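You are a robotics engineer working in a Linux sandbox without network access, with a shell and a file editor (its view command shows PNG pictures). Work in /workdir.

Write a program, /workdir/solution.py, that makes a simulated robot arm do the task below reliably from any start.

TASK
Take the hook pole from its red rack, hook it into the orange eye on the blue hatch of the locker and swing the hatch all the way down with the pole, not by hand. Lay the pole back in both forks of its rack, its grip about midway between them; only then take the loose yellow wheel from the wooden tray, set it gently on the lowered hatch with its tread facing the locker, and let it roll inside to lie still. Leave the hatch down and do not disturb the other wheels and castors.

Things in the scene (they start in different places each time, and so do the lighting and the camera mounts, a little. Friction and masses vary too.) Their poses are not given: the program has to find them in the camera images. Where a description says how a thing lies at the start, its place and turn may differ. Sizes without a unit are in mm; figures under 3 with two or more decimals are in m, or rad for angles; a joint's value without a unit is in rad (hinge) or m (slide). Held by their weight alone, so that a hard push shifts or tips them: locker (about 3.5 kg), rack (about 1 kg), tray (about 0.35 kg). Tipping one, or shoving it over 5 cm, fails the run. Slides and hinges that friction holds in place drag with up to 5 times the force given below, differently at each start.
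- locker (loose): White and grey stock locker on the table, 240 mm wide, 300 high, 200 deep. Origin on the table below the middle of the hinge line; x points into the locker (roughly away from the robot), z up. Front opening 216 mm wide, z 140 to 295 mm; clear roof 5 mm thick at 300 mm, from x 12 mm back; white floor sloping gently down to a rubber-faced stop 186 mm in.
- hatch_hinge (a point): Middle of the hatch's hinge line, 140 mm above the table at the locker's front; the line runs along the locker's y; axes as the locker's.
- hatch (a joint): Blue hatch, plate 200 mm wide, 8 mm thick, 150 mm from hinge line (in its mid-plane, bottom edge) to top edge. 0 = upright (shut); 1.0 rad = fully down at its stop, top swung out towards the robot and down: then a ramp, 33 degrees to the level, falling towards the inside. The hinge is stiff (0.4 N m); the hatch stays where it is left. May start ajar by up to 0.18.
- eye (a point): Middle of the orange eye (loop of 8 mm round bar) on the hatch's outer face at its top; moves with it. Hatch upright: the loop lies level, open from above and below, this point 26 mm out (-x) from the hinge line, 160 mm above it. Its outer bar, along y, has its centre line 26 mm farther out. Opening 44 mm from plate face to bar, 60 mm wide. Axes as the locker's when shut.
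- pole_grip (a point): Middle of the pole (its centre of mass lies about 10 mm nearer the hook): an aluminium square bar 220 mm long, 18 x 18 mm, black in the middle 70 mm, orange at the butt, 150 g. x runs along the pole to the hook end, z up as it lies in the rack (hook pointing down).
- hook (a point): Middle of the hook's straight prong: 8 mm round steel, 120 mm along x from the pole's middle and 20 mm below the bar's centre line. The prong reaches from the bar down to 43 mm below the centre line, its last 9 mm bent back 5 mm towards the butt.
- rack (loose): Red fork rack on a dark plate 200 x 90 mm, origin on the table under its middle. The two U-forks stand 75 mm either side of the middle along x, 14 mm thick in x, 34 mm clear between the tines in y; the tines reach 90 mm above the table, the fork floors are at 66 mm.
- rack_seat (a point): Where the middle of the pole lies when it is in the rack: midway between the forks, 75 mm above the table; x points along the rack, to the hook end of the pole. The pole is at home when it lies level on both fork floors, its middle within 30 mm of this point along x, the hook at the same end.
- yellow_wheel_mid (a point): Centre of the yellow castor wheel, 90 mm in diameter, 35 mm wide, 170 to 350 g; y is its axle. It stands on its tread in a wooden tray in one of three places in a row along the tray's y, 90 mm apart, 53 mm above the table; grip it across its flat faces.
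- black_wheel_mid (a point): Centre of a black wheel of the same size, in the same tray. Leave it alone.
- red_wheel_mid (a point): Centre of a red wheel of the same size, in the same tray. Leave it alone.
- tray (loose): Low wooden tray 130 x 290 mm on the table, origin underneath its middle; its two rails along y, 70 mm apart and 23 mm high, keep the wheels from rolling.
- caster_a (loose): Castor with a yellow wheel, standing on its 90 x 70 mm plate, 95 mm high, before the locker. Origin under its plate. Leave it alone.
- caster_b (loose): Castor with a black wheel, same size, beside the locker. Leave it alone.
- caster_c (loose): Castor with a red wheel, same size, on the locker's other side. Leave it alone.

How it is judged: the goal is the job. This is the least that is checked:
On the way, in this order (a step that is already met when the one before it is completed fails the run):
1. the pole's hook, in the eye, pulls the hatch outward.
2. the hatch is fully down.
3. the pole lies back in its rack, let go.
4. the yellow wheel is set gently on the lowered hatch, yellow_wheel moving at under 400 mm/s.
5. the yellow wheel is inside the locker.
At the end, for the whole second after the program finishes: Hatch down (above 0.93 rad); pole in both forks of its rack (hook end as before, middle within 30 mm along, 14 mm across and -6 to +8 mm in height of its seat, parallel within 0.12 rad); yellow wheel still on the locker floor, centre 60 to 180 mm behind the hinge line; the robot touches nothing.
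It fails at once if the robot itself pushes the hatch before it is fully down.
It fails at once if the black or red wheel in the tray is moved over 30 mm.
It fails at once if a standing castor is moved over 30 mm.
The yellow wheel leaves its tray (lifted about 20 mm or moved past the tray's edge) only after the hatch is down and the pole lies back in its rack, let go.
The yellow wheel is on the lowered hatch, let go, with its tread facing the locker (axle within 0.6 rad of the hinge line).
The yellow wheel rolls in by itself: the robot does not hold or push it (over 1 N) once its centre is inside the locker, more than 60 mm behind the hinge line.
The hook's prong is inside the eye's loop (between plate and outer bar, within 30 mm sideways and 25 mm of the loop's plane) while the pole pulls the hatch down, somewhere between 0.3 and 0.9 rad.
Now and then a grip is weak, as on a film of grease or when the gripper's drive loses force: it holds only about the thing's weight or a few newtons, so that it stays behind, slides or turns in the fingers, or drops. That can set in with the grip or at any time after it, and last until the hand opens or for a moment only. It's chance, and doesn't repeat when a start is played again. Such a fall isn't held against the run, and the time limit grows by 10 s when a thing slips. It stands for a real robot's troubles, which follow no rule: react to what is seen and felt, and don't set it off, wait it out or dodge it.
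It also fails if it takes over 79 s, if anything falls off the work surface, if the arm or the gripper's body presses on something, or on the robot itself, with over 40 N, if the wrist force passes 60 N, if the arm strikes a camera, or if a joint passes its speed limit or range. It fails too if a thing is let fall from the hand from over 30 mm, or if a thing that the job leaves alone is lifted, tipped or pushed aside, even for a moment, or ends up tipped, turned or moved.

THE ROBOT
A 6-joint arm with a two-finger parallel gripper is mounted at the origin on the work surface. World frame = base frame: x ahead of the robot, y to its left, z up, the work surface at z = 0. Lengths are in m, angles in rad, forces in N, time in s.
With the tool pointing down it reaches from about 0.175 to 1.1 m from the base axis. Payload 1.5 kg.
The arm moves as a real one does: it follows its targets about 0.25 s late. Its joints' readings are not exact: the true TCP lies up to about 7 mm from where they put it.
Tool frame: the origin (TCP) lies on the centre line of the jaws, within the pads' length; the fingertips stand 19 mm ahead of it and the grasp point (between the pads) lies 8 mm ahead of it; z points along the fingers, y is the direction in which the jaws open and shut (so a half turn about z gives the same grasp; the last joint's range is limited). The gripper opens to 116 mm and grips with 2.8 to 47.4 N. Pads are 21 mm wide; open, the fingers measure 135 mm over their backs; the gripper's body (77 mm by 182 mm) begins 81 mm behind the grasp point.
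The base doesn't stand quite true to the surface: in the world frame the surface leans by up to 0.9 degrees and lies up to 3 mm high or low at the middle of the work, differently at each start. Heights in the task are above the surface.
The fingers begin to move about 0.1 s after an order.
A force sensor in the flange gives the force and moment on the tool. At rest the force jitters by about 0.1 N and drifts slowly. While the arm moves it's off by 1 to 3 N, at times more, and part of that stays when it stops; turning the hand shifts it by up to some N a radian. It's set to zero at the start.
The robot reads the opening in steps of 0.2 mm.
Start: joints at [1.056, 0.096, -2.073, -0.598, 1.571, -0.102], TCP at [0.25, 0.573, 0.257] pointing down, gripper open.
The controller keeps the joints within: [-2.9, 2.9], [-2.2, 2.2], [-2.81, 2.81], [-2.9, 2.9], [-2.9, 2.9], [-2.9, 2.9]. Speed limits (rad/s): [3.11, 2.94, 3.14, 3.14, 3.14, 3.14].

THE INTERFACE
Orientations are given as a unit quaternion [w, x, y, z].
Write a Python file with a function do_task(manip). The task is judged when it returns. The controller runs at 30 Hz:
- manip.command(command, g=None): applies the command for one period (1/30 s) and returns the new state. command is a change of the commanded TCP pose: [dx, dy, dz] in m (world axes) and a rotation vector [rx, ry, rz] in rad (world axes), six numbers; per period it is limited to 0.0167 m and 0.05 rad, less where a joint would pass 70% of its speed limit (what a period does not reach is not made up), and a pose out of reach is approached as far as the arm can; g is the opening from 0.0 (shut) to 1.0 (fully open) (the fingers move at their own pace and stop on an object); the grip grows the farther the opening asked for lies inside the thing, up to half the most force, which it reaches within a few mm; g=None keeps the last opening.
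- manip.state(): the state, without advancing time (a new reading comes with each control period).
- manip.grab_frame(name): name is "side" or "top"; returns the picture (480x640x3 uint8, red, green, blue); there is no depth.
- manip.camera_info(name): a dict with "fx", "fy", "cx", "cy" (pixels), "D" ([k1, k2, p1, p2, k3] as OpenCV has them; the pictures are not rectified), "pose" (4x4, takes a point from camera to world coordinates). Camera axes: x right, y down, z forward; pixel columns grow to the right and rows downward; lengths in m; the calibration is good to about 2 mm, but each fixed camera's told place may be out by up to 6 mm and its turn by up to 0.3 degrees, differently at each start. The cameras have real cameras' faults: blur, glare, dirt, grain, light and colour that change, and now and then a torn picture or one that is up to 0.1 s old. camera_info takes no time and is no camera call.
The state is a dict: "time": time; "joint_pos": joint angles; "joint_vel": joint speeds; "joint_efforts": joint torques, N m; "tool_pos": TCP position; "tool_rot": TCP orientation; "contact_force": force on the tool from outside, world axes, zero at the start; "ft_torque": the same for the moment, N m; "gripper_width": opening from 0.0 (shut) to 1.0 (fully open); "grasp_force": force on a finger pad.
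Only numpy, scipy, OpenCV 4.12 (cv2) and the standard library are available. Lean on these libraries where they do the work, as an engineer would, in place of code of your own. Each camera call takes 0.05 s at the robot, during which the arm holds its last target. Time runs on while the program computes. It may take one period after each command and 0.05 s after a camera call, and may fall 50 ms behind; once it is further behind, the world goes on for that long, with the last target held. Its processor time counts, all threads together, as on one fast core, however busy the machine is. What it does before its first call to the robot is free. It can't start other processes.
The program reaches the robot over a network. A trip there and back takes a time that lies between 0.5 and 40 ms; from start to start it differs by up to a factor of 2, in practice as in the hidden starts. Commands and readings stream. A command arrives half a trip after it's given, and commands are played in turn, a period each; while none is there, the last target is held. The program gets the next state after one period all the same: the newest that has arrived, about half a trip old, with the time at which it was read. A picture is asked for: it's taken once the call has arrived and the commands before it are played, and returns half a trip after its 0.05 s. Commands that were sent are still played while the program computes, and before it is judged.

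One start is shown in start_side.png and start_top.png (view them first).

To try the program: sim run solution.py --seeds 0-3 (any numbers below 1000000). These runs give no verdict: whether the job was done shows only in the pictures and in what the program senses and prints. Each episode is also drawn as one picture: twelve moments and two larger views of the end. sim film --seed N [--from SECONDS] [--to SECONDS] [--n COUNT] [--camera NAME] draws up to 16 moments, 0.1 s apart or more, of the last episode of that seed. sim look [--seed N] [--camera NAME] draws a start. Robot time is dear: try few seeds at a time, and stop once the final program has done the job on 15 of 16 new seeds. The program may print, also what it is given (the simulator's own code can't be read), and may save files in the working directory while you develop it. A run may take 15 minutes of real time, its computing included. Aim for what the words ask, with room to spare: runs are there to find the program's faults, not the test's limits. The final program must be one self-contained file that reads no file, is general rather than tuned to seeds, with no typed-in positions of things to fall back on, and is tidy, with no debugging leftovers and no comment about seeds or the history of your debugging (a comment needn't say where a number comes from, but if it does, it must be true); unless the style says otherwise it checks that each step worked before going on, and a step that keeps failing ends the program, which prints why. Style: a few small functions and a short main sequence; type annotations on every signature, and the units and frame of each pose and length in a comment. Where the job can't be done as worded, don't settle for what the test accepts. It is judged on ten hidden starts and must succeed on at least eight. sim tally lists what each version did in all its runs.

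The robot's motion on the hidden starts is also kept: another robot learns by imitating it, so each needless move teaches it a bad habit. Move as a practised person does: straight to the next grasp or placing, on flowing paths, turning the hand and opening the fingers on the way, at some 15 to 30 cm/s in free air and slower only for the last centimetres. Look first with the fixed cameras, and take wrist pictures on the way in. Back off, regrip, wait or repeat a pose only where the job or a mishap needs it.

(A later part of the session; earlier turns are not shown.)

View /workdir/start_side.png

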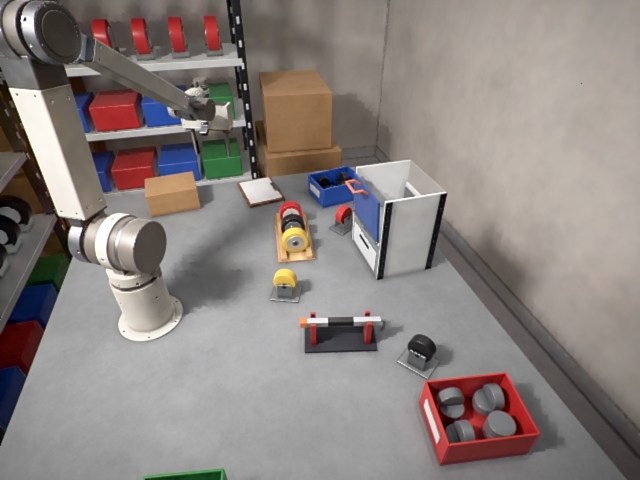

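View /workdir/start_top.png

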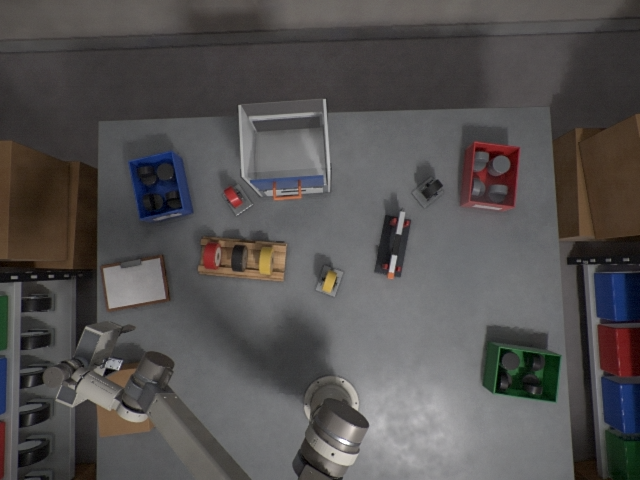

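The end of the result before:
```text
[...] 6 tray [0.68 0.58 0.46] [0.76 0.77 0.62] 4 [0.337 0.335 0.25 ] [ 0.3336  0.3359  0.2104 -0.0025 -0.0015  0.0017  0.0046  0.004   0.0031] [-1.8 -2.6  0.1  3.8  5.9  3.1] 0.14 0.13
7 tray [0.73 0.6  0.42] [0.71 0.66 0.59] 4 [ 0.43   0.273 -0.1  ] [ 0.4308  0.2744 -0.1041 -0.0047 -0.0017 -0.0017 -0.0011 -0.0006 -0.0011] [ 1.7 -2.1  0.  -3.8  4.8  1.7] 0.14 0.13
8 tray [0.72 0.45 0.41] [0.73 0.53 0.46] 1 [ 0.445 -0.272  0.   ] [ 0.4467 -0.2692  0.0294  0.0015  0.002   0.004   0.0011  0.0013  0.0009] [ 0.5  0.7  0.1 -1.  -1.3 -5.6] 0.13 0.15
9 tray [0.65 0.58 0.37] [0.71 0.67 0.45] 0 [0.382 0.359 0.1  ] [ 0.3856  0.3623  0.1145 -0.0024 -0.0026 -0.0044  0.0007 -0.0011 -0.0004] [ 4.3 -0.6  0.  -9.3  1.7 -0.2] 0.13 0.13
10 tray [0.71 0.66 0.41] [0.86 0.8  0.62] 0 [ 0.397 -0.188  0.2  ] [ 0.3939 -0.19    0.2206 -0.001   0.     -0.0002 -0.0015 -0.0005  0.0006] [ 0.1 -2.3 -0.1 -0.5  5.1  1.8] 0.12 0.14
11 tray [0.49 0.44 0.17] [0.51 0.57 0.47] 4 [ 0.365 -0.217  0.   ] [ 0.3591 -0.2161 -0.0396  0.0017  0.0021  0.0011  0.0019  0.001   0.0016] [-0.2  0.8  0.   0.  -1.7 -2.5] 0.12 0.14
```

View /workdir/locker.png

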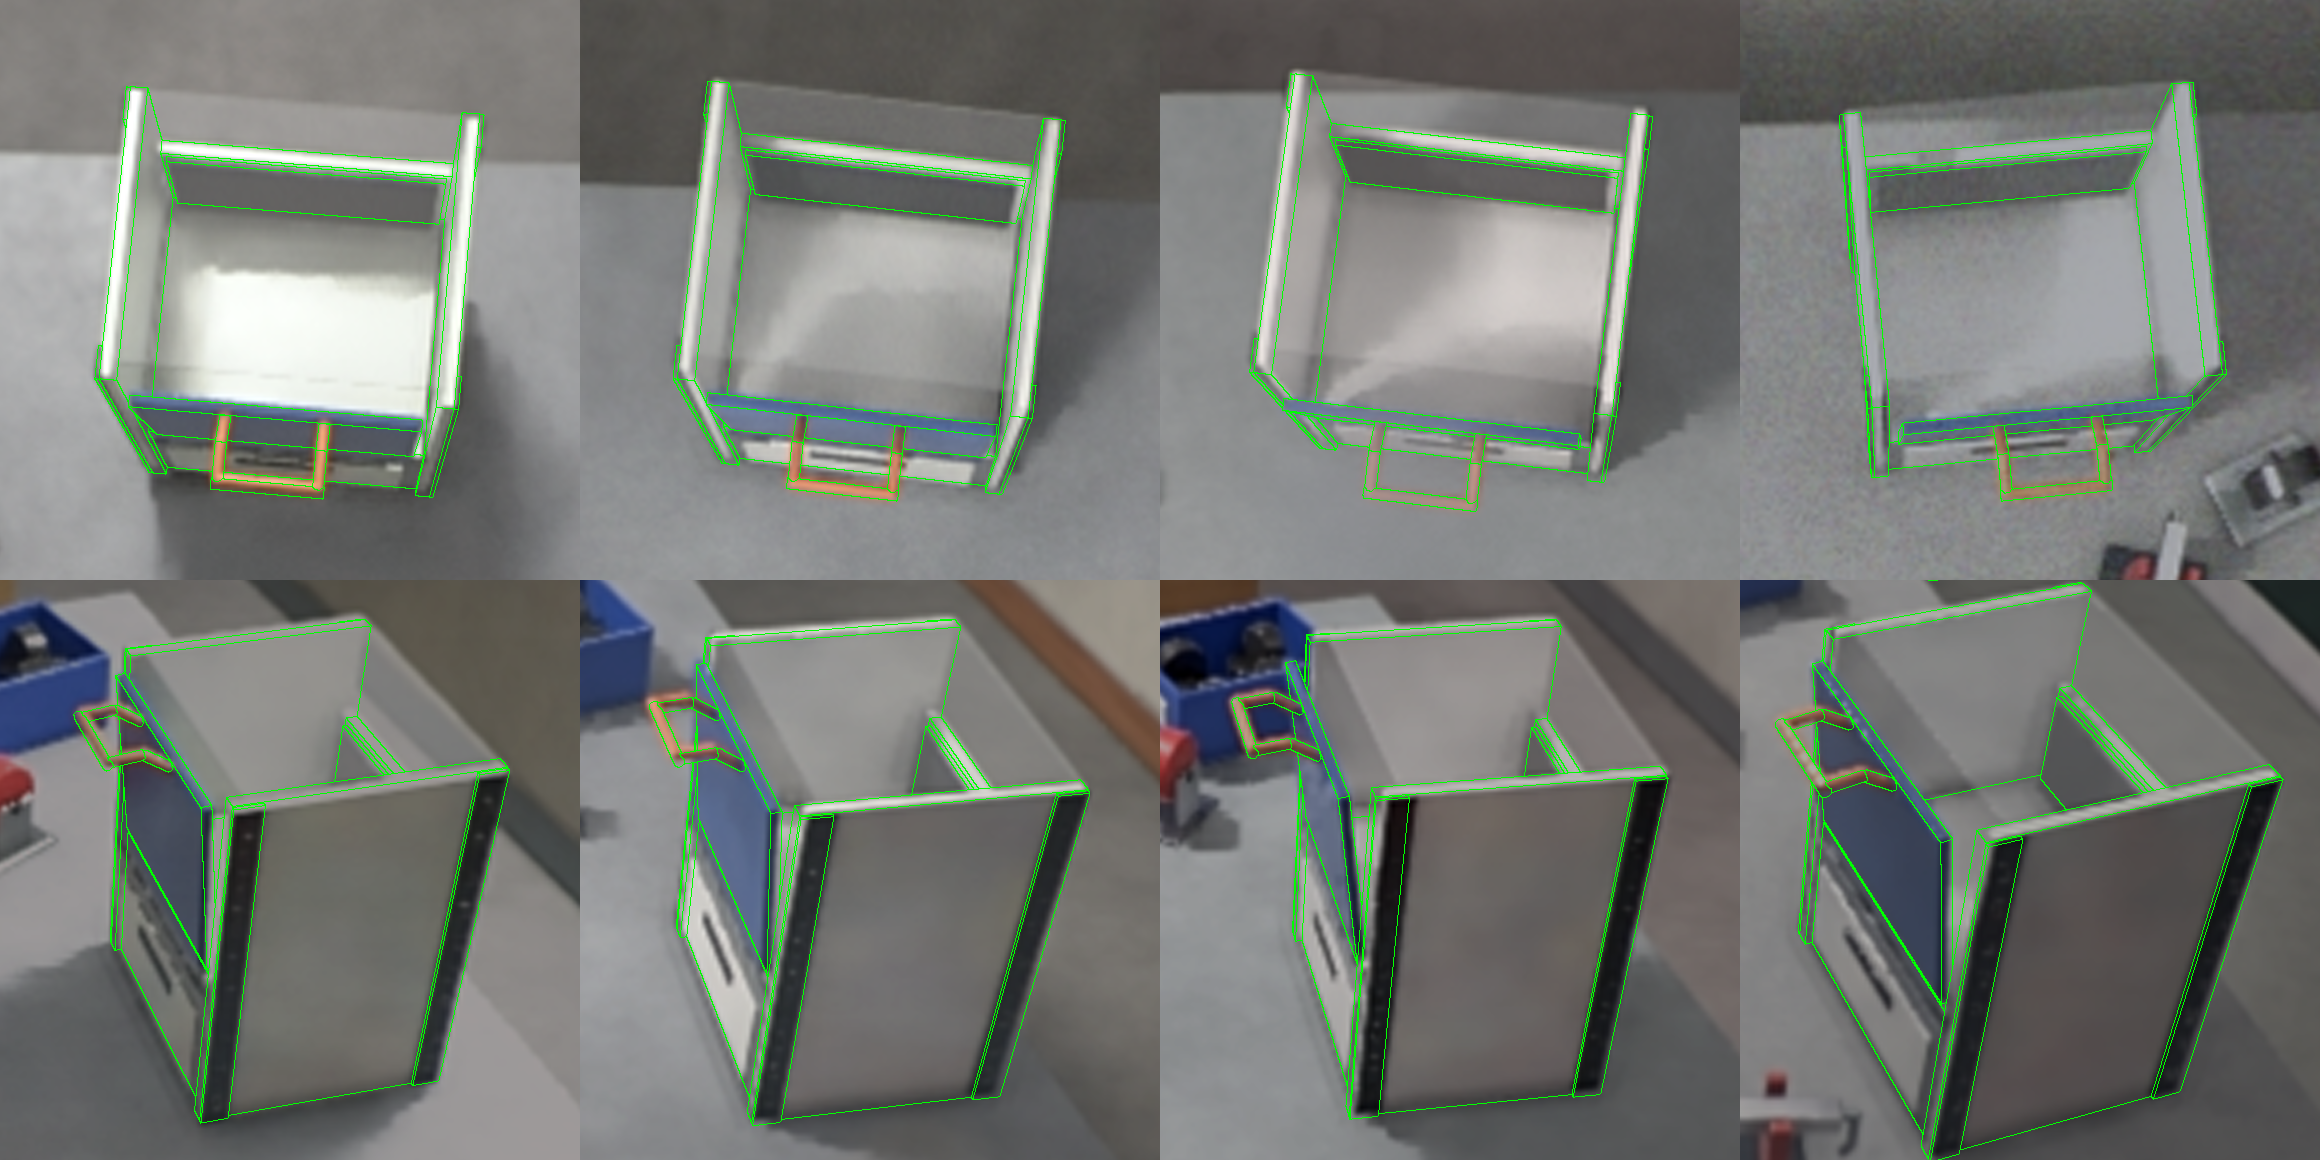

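```bash
cd /workdir; mkdir -p logs; cat > logwrap.py <<'E'


class _Log:
    def __init__(s,m): s.m=m; s.rows=[]; s.frames=[]; s.info={c:m.camera_info(c) for c in('top','side')}
    def command(s,c,g=None):
        r=s.m.command(c,g); s.rows.append((np.array(c),g,r)); return r
    def state(s): return s.m.state()
    def camera_info(s,n): return s.m.camera_info(n)
    def grab_frame(s,n):
        f=s.m.grab_frame(n); s.frames.append((n,s.m.state(),f)); return f
_task=do_task
def do_task(manip):
    import pickle,traceback
    L=_Log(manip)
    try: _task(L)
    except Exception: traceback.print_exc()
    n='%d'%(abs(L.info['top']['pose'][0,3])*1e7); print('FILE',n)
    pickle.dump((L.rows,L.frames,L.info),open('/workdir/logs/%s.pkl'%n,'wb'))
E
cat > run.sh <<'E'
#!/bin/bash
# run.sh program seeds
cat $1 logwrap.py > dev.py
sim run dev.py --seeds $2 > last.log 2>&1
awk '/^seed/{s=$2;sub(":","",s)} /FILE/{print "mv logs/"$2".pkl logs/s"s".pkl"}' last.log | sh
grep -v FILE last.log
E
chmod +x run.sh
cat > proto.py <<'E'

def look(m,n=3): return [View(m.camera_info(c),[m.grab_frame(c) for _ in range(n)]) for c in('top','side')]
def vec(T):
    y,p,r=Rotation.from_matrix(T[:3,:3]).as_euler('ZYX'); return np.r_[T[:3,3],y,p,r]
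FLIP=pose(roll=np.pi)
class Arm:
    def __init__(s,m):
        s.m=m; s.st=m.state(); s.t=s.now(); s.g=1.
    def now(s):
        T=np.eye(4); T[:3,:3]=Rotation.from_quat(s.st['tool_rot'],scalar_first=True).as_matrix(); T[:3,3]=s.st['tool_pos']; return vec(T@FLIP)
    def step(s,t):
        r=Rotation.from_matrix(pose(*t)[:3,:3]@pose(*s.t)[:3,:3].T).as_rotvec()
        s.st=s.m.command(np.r_[t[:3]-s.t[:3],r],s.g); s.t=t
    def wait(s,T):
        for _ in range(round(T*30)): s.step(s.t)
    def move(s,*legs,stop=None):
        P=[s.t]; T=[0]
        for p,v in legs:
            p=vec(p); d=p-P[-1]; T.append(T[-1]+max(np.linalg.norm(d[:3])/v,np.linalg.norm(d[3:])/1.,1e-3)); P.append(p)
        t=np.arange(-8,T[-1]*30+9)/30
        X=np.stack([np.convolve(np.interp(t,T,c),np.ones(9)/9,'valid') for c in np.array(P).T],1)
        for x in X:
            s.step(x)
            if stop and stop(): return True
        return False
def do_task(m):
    np.set_printoptions(precision=4,suppress=True)
    V=look(m)
    r=search(V,RACK,rack_links,np.zeros(6),pal(RACK),(.2,.7)); qr=refine(V,RACK,rack_links,r[0][1],np.array([.02,.02,.1,.008,.004,.02]))[0]
    r=search(V,LOCKER,locker_links,[0,0,0,.09],pal(LOCKER),(.4,.9)); ql=refine(V,LOCKER,locker_links,r[0][1],np.array([.02,.02,.1,.1]))[0]
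    r=search(V,tray_parts(ORDERS[0]),tray_links,np.zeros(9),np.vstack([pal(tray_parts(o)) for o in ORDERS]),(.2,.7)); o=ORDERS[r[0][2]]
    qt=refine(V,tray_parts(o),tray_links,r[0][1],np.array([.02,.02,.1]+[.003]*6))[0]
    print(qr,ql,qt,o)
    a=Arm(m); up=lambda T,z:pose(z=z)@T
    def mark(n): print(n,'%.2f'%a.st['time'],a.now(),a.st['contact_force'],a.st['gripper_width']*116,a.st['grasp_force'])
    G=pose(.010,0,.004); pole=rack_links(qr)[1]
    a.g=.5; a.move((up(pole@G,.09),.28),(up(pole@G,.02),.15),(pole@G,.06)); a.wait(.3); mark('at'); a.g=0; a.wait(1); mark('grip'); look(m,1)
    def hook(th,al,x=.112,z=-.013):
        b,h=locker_links(np.r_[ql[:3],th]); p=apply(h,[-.052,0,.160])
        return pose(*p,ql[2],-al)@pose(-x,0,-z)@G
    th0=ql[3]; al=lambda th:.1+.33*(th-th0)/(1-th0)
    a.move((up(pole@G,.08),.15),(hook(th0,.1,.14,-.07),.25),(hook(th0,.1,.095,-.065),.15)); a.wait(.4); mark('above'); look(m,1)
    a.move((hook(th0,.1,.095,-.013),.06)); a.wait(.5); mark('in'); look(m,1)
    a.move(*[(hook(t,al(t)),.05) for t in np.linspace(th0,1.04,12)],stop=lambda:np.linalg.norm(a.st['contact_force'])>22); a.wait(.5); mark('pulled'); look(m,1)
    a.move((hook(1,al(1),.098,-.018),.05),(hook(1,al(1),.098,-.07),.1)); a.wait(.3); mark('out'); look(m,2)
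    a.move((up(pole@G,.12),.25),(up(pole@G,.03),.15)); a.wait(.4); mark('over'); look(m,1)
    a.move((up(pole@G,-.002),.04)); a.wait(.5); mark('down'); a.g=.5; a.wait(.6)
    W=tray_links(qt)[1+o.index('yellow')]; H=pose(z=.018); a.g=.68
    a.move((up(pole@G,.10),.2),(up(W@H,.10),.28),(up(W@H,.02),.15),(W@H,.06)); a.wait(.3); mark('atw'); a.g=0; a.wait(1); mark('gripw'); look(m,1)
    b,h=locker_links(np.r_[ql[:3],1.]); 
    P=lambda d:pose(*apply(h,[.049+d,0,.08]),ql[2],-.4)@H
    pre=up(P(0),.06); lift=W@H; lift[2,3]=.2; mid=pre.copy(); mid[:3,3]+=apply(pose(yaw=ql[2]),[-.13,0,.02])
    a.move((lift,.2),(mid,.25),(pre,.2),(up(P(0),.015),.1)); a.wait(.4); mark('overh'); look(m,1)
    f0=a.st['contact_force'][2]
    a.move((up(P(0),-.02),.02),stop=lambda:a.st['contact_force'][2]-f0>2); mark('touch'); a.wait(.4); mark('touch'); a.g=.68; a.wait(.6)
    a.move((up(pre,.03),.15),(up(mid,.05),.2))
    for _ in range(4): look(m,1); a.wait(.4)
E
cat vis.py proto.py > p1.py; ./run.sh p1.py 7
```

```text
seed 7: ran (39.32 s, 0.35 s of it while the program computed)
  peaks (forces smoothed over 0.04 s; joint_speed as a share of its limit): {'wrist_N': 18.69, 'joint_speed': 0.24}
  printed:
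    [ 0.4524 -0.2774  0.154   0.0004 -0.0001 -0.007 ] [ 0.7148  0.0213 -0.0636  0.1115] [ 0.4308  0.2744 -0.1041 -0.0047 -0.0017 -0.0017 -0.0011 -0.0006 -0.0011] ('dark', 'yellow', 'red')
    at 5.24 [ 0.4633 -0.2759  0.0814  0.1469 -0.0021 -0.0009] [-0.307  -2.9936  0.1886] 57.9400103430443 0.0
    grip 6.24 [ 0.4634 -0.2759  0.0802  0.1469 -0.0024 -0.0007] [-0.9414 -2.7082  3.6495] 17.85692122047923 23.619505763053894
    above 9.39 [ 0.5525  0.0315  0.3534 -0.0639 -0.0988 -0.0001] [-1.2373 -3.709  -1.4636] 17.85692122047923 23.59206587076187
    in 11.21 [ 0.56    0.0316  0.3035 -0.0636 -0.1036 -0.0001] [-0.3603 -3.3353  2.921 ] 17.85692122047923 23.70039403438568
    pulled 16.12 [ 0.452   0.0386  0.1491 -0.0633 -0.4472 -0.    ] [-0.8127 -2.6426  4.1995] 17.85692122047923 23.702369928359985
    out 17.81 [ 0.4442  0.0388  0.2142 -0.0639 -0.4347 -0.0007] [-1.7427 -3.761  -1.074 ] 17.85692122047923 23.695680499076843
    over 20.60 [ 0.4633 -0.2755  0.1118  0.1472 -0.0021 -0.0001] [-0.0322 -3.2914 -0.7085] 17.85692122047923 23.695216476917267
    down 22.35 [ 0.4644 -0.2769  0.08    0.147  -0.0062 -0.0058] [-4.0344 -1.0151 18.2181] 17.85692122047923 23.724177181720734
    atw 26.92 [ 0.4304  0.2732  0.0731 -0.1039 -0.0014 -0.    ] [-0.5007 -4.0819 -0.1439] 78.83640751594554 0.0
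    gripw 27.92 [ 0.4304  0.273   0.0719 -0.104  -0.0022 -0.0008] [-1.1551 -4.9514  1.9051] 34.95397345285296 23.660879731178284
    overh 31.67 [ 0.669   0.0247  0.2601 -0.0637 -0.4058  0.    ] [-1.8581 -3.7698 -1.9399] 34.95397345285296 23.65893244743347
    touch 33.28 [ 0.6674  0.0248  0.2353 -0.0636 -0.4022 -0.    ] [-0.4527 -3.8188  0.3542] 34.95397345285296 23.65613043308258
    touch 33.68 [ 0.6692  0.0247  0.2338 -0.0637 -0.41    0.0001] [ 1.3844 -4.0851  7.5105] 34.95397345285296 23.651149570941925
seed 7 drawn, picture: /workdir/pics/film_15_7.png
1 run
```

View /workdir/pics/film_15_7.png

```bash
cd /workdir; python3 -c "import matplotlib" ; cat > plot.py <<'E'
import pickle,sys,numpy as np,cv2
from scipy.spatial.transform import Rotation as Ro
def load(s):
    rows,fr,info=pickle.load(open(f'logs/s{s}.pkl','rb'))
    g=lambda k:np.array([r[2][k] for r in rows])
    D={k:g(k) for k in rows[0][2]}; D['cmd']=np.array([.24997,.57235,.25668])+np.cumsum([r[0][:3] for r in rows],0)
    D['R']=Ro.from_quat(D['tool_rot'],scalar_first=True).as_matrix()@np.diag([1,-1,-1])
    return D,fr,info
def panel(t,Y,name,W=1800,H=260):
    im=np.full((H,W,3),255,np.uint8); Y=Y.reshape(len(t),-1); lo,hi=Y.min(),Y.max()+1e-9
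    X=lambda t_:(50+(t_-t[0])/(t[-1]-t[0])*(W-60)); Z=lambda y:H-15-(y-lo)/(hi-lo)*(H-25)
    st=10**np.floor(np.log10((hi-lo)/3)); st*=2 if (hi-lo)/st>12 else 1
    for y in np.arange(np.ceil(lo/st)*st,hi,st): cv2.line(im,(50,int(Z(y))),(W,int(Z(y))),(225,)*3); cv2.putText(im,'%.3g'%round(y,6),(0,int(Z(y))),0,.4,(0,0,0))
    for x in range(int(t[0])+1,int(t[-1])+1): cv2.line(im,(int(X(x)),0),(int(X(x)),H),(225,)*3); cv2.putText(im,str(x),(int(X(x)),H-2),0,.4,(0,0,0))
    for y,c in zip(Y.T,[(0,0,255),(0,160,0),(255,0,0),(0,0,0)]): cv2.polylines(im,[np.c_[X(t),Z(y)].astype(np.int32)],False,c,1,cv2.LINE_AA)
    cv2.putText(im,name,(60,15),0,.5,(0,0,0)); return im
if __name__=='__main__':
    D,fr,_=load(sys.argv[1]); t=D['time']; k=(t>float(sys.argv[2]))&(t<float(sys.argv[3]))
    loc=lambda v:np.einsum('nji,nj->ni',D['R'],v)
    P=[('F world',D['contact_force']),('F hand',loc(D['contact_force'])),('T hand',loc(D['ft_torque'])),('cmd-pos mm',np.clip((D['cmd']-D['tool_pos'])*1000,-20,20)),('pos',D['tool_pos']),('grip N, width/5',np.c_[D['grasp_force'],D['gripper_width']*116/5])]
    cv2.imwrite('plot.png',np.vstack([panel(t[k],y[k],n) for n,y in P]))
E
python3 plot.py 7 0 40
python3 -c "
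from plot import *
D,fr,_=load(7)
S=[f for f in fr if f[0]=='side'][3:]; T=[f for f in fr if f[0]=='top'][3:]
z=lambda a:cv2.resize(a[:,:,::-1],None,fx=2.5,fy=2.5,interpolation=cv2.INTER_CUBIC)
I=[z(S[i][2][130:390,240:460]) for i in (0,1,2,3,4,6,8,12)]
J=[z(T[i][2][90:350,220:440]) for i in (1,3,4,12)]
cv2.imwrite('a.png',np.vstack([np.hstack(I[:4]),np.hstack(I[4:]),np.hstack(J)]))"
```

View /workdir/plot.png

View /workdir/a.png

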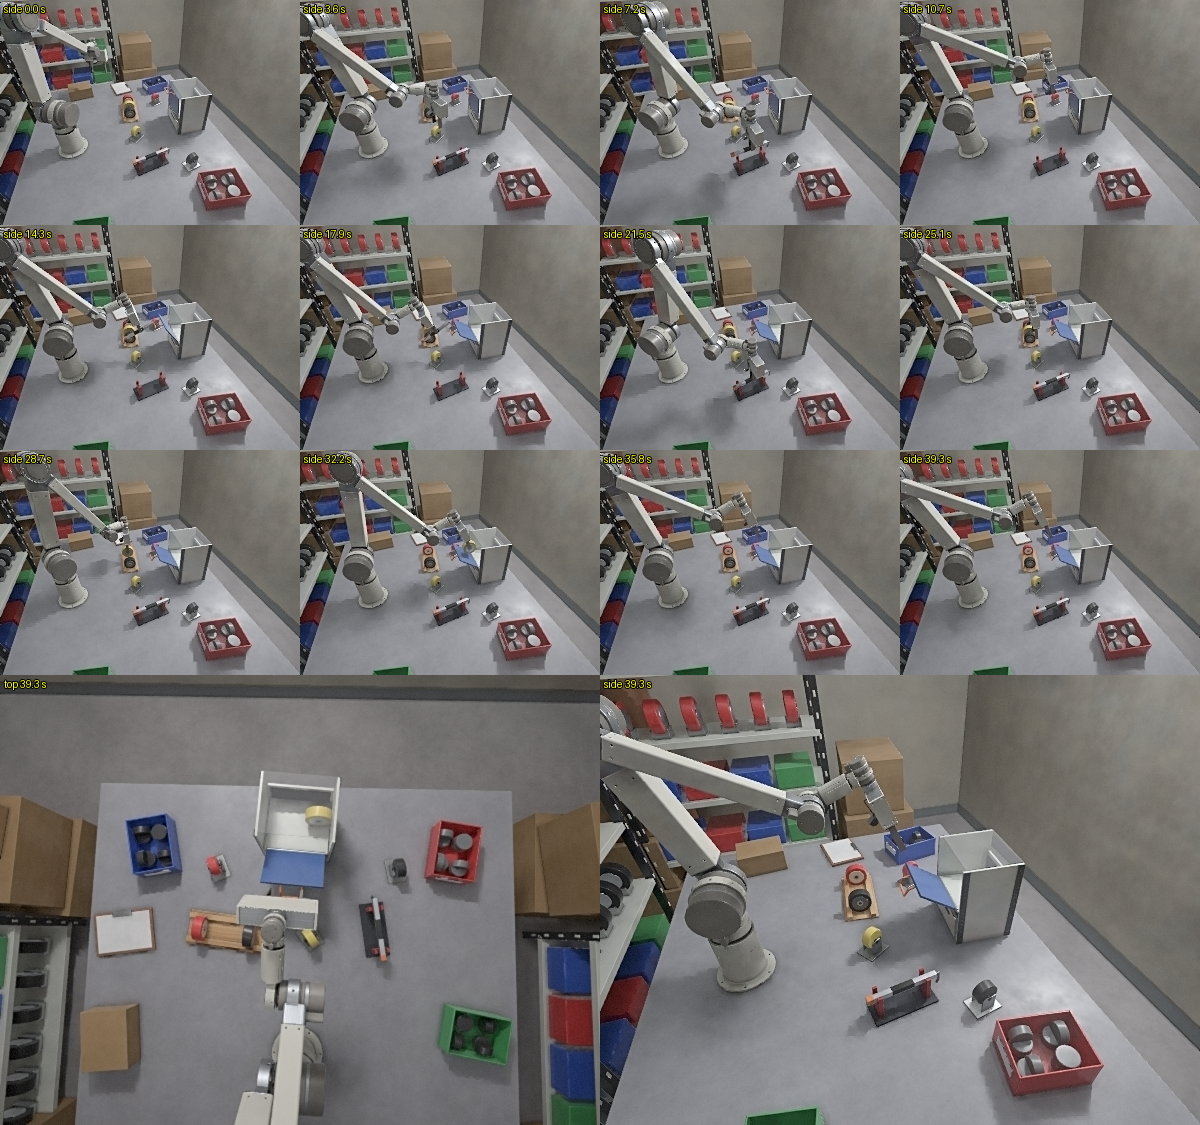

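```text
Traceback (most recent call last):
  File "<string>", line 1, in <module>
    import matplotlib
ModuleNotFoundError: No module named 'matplotlib'
```

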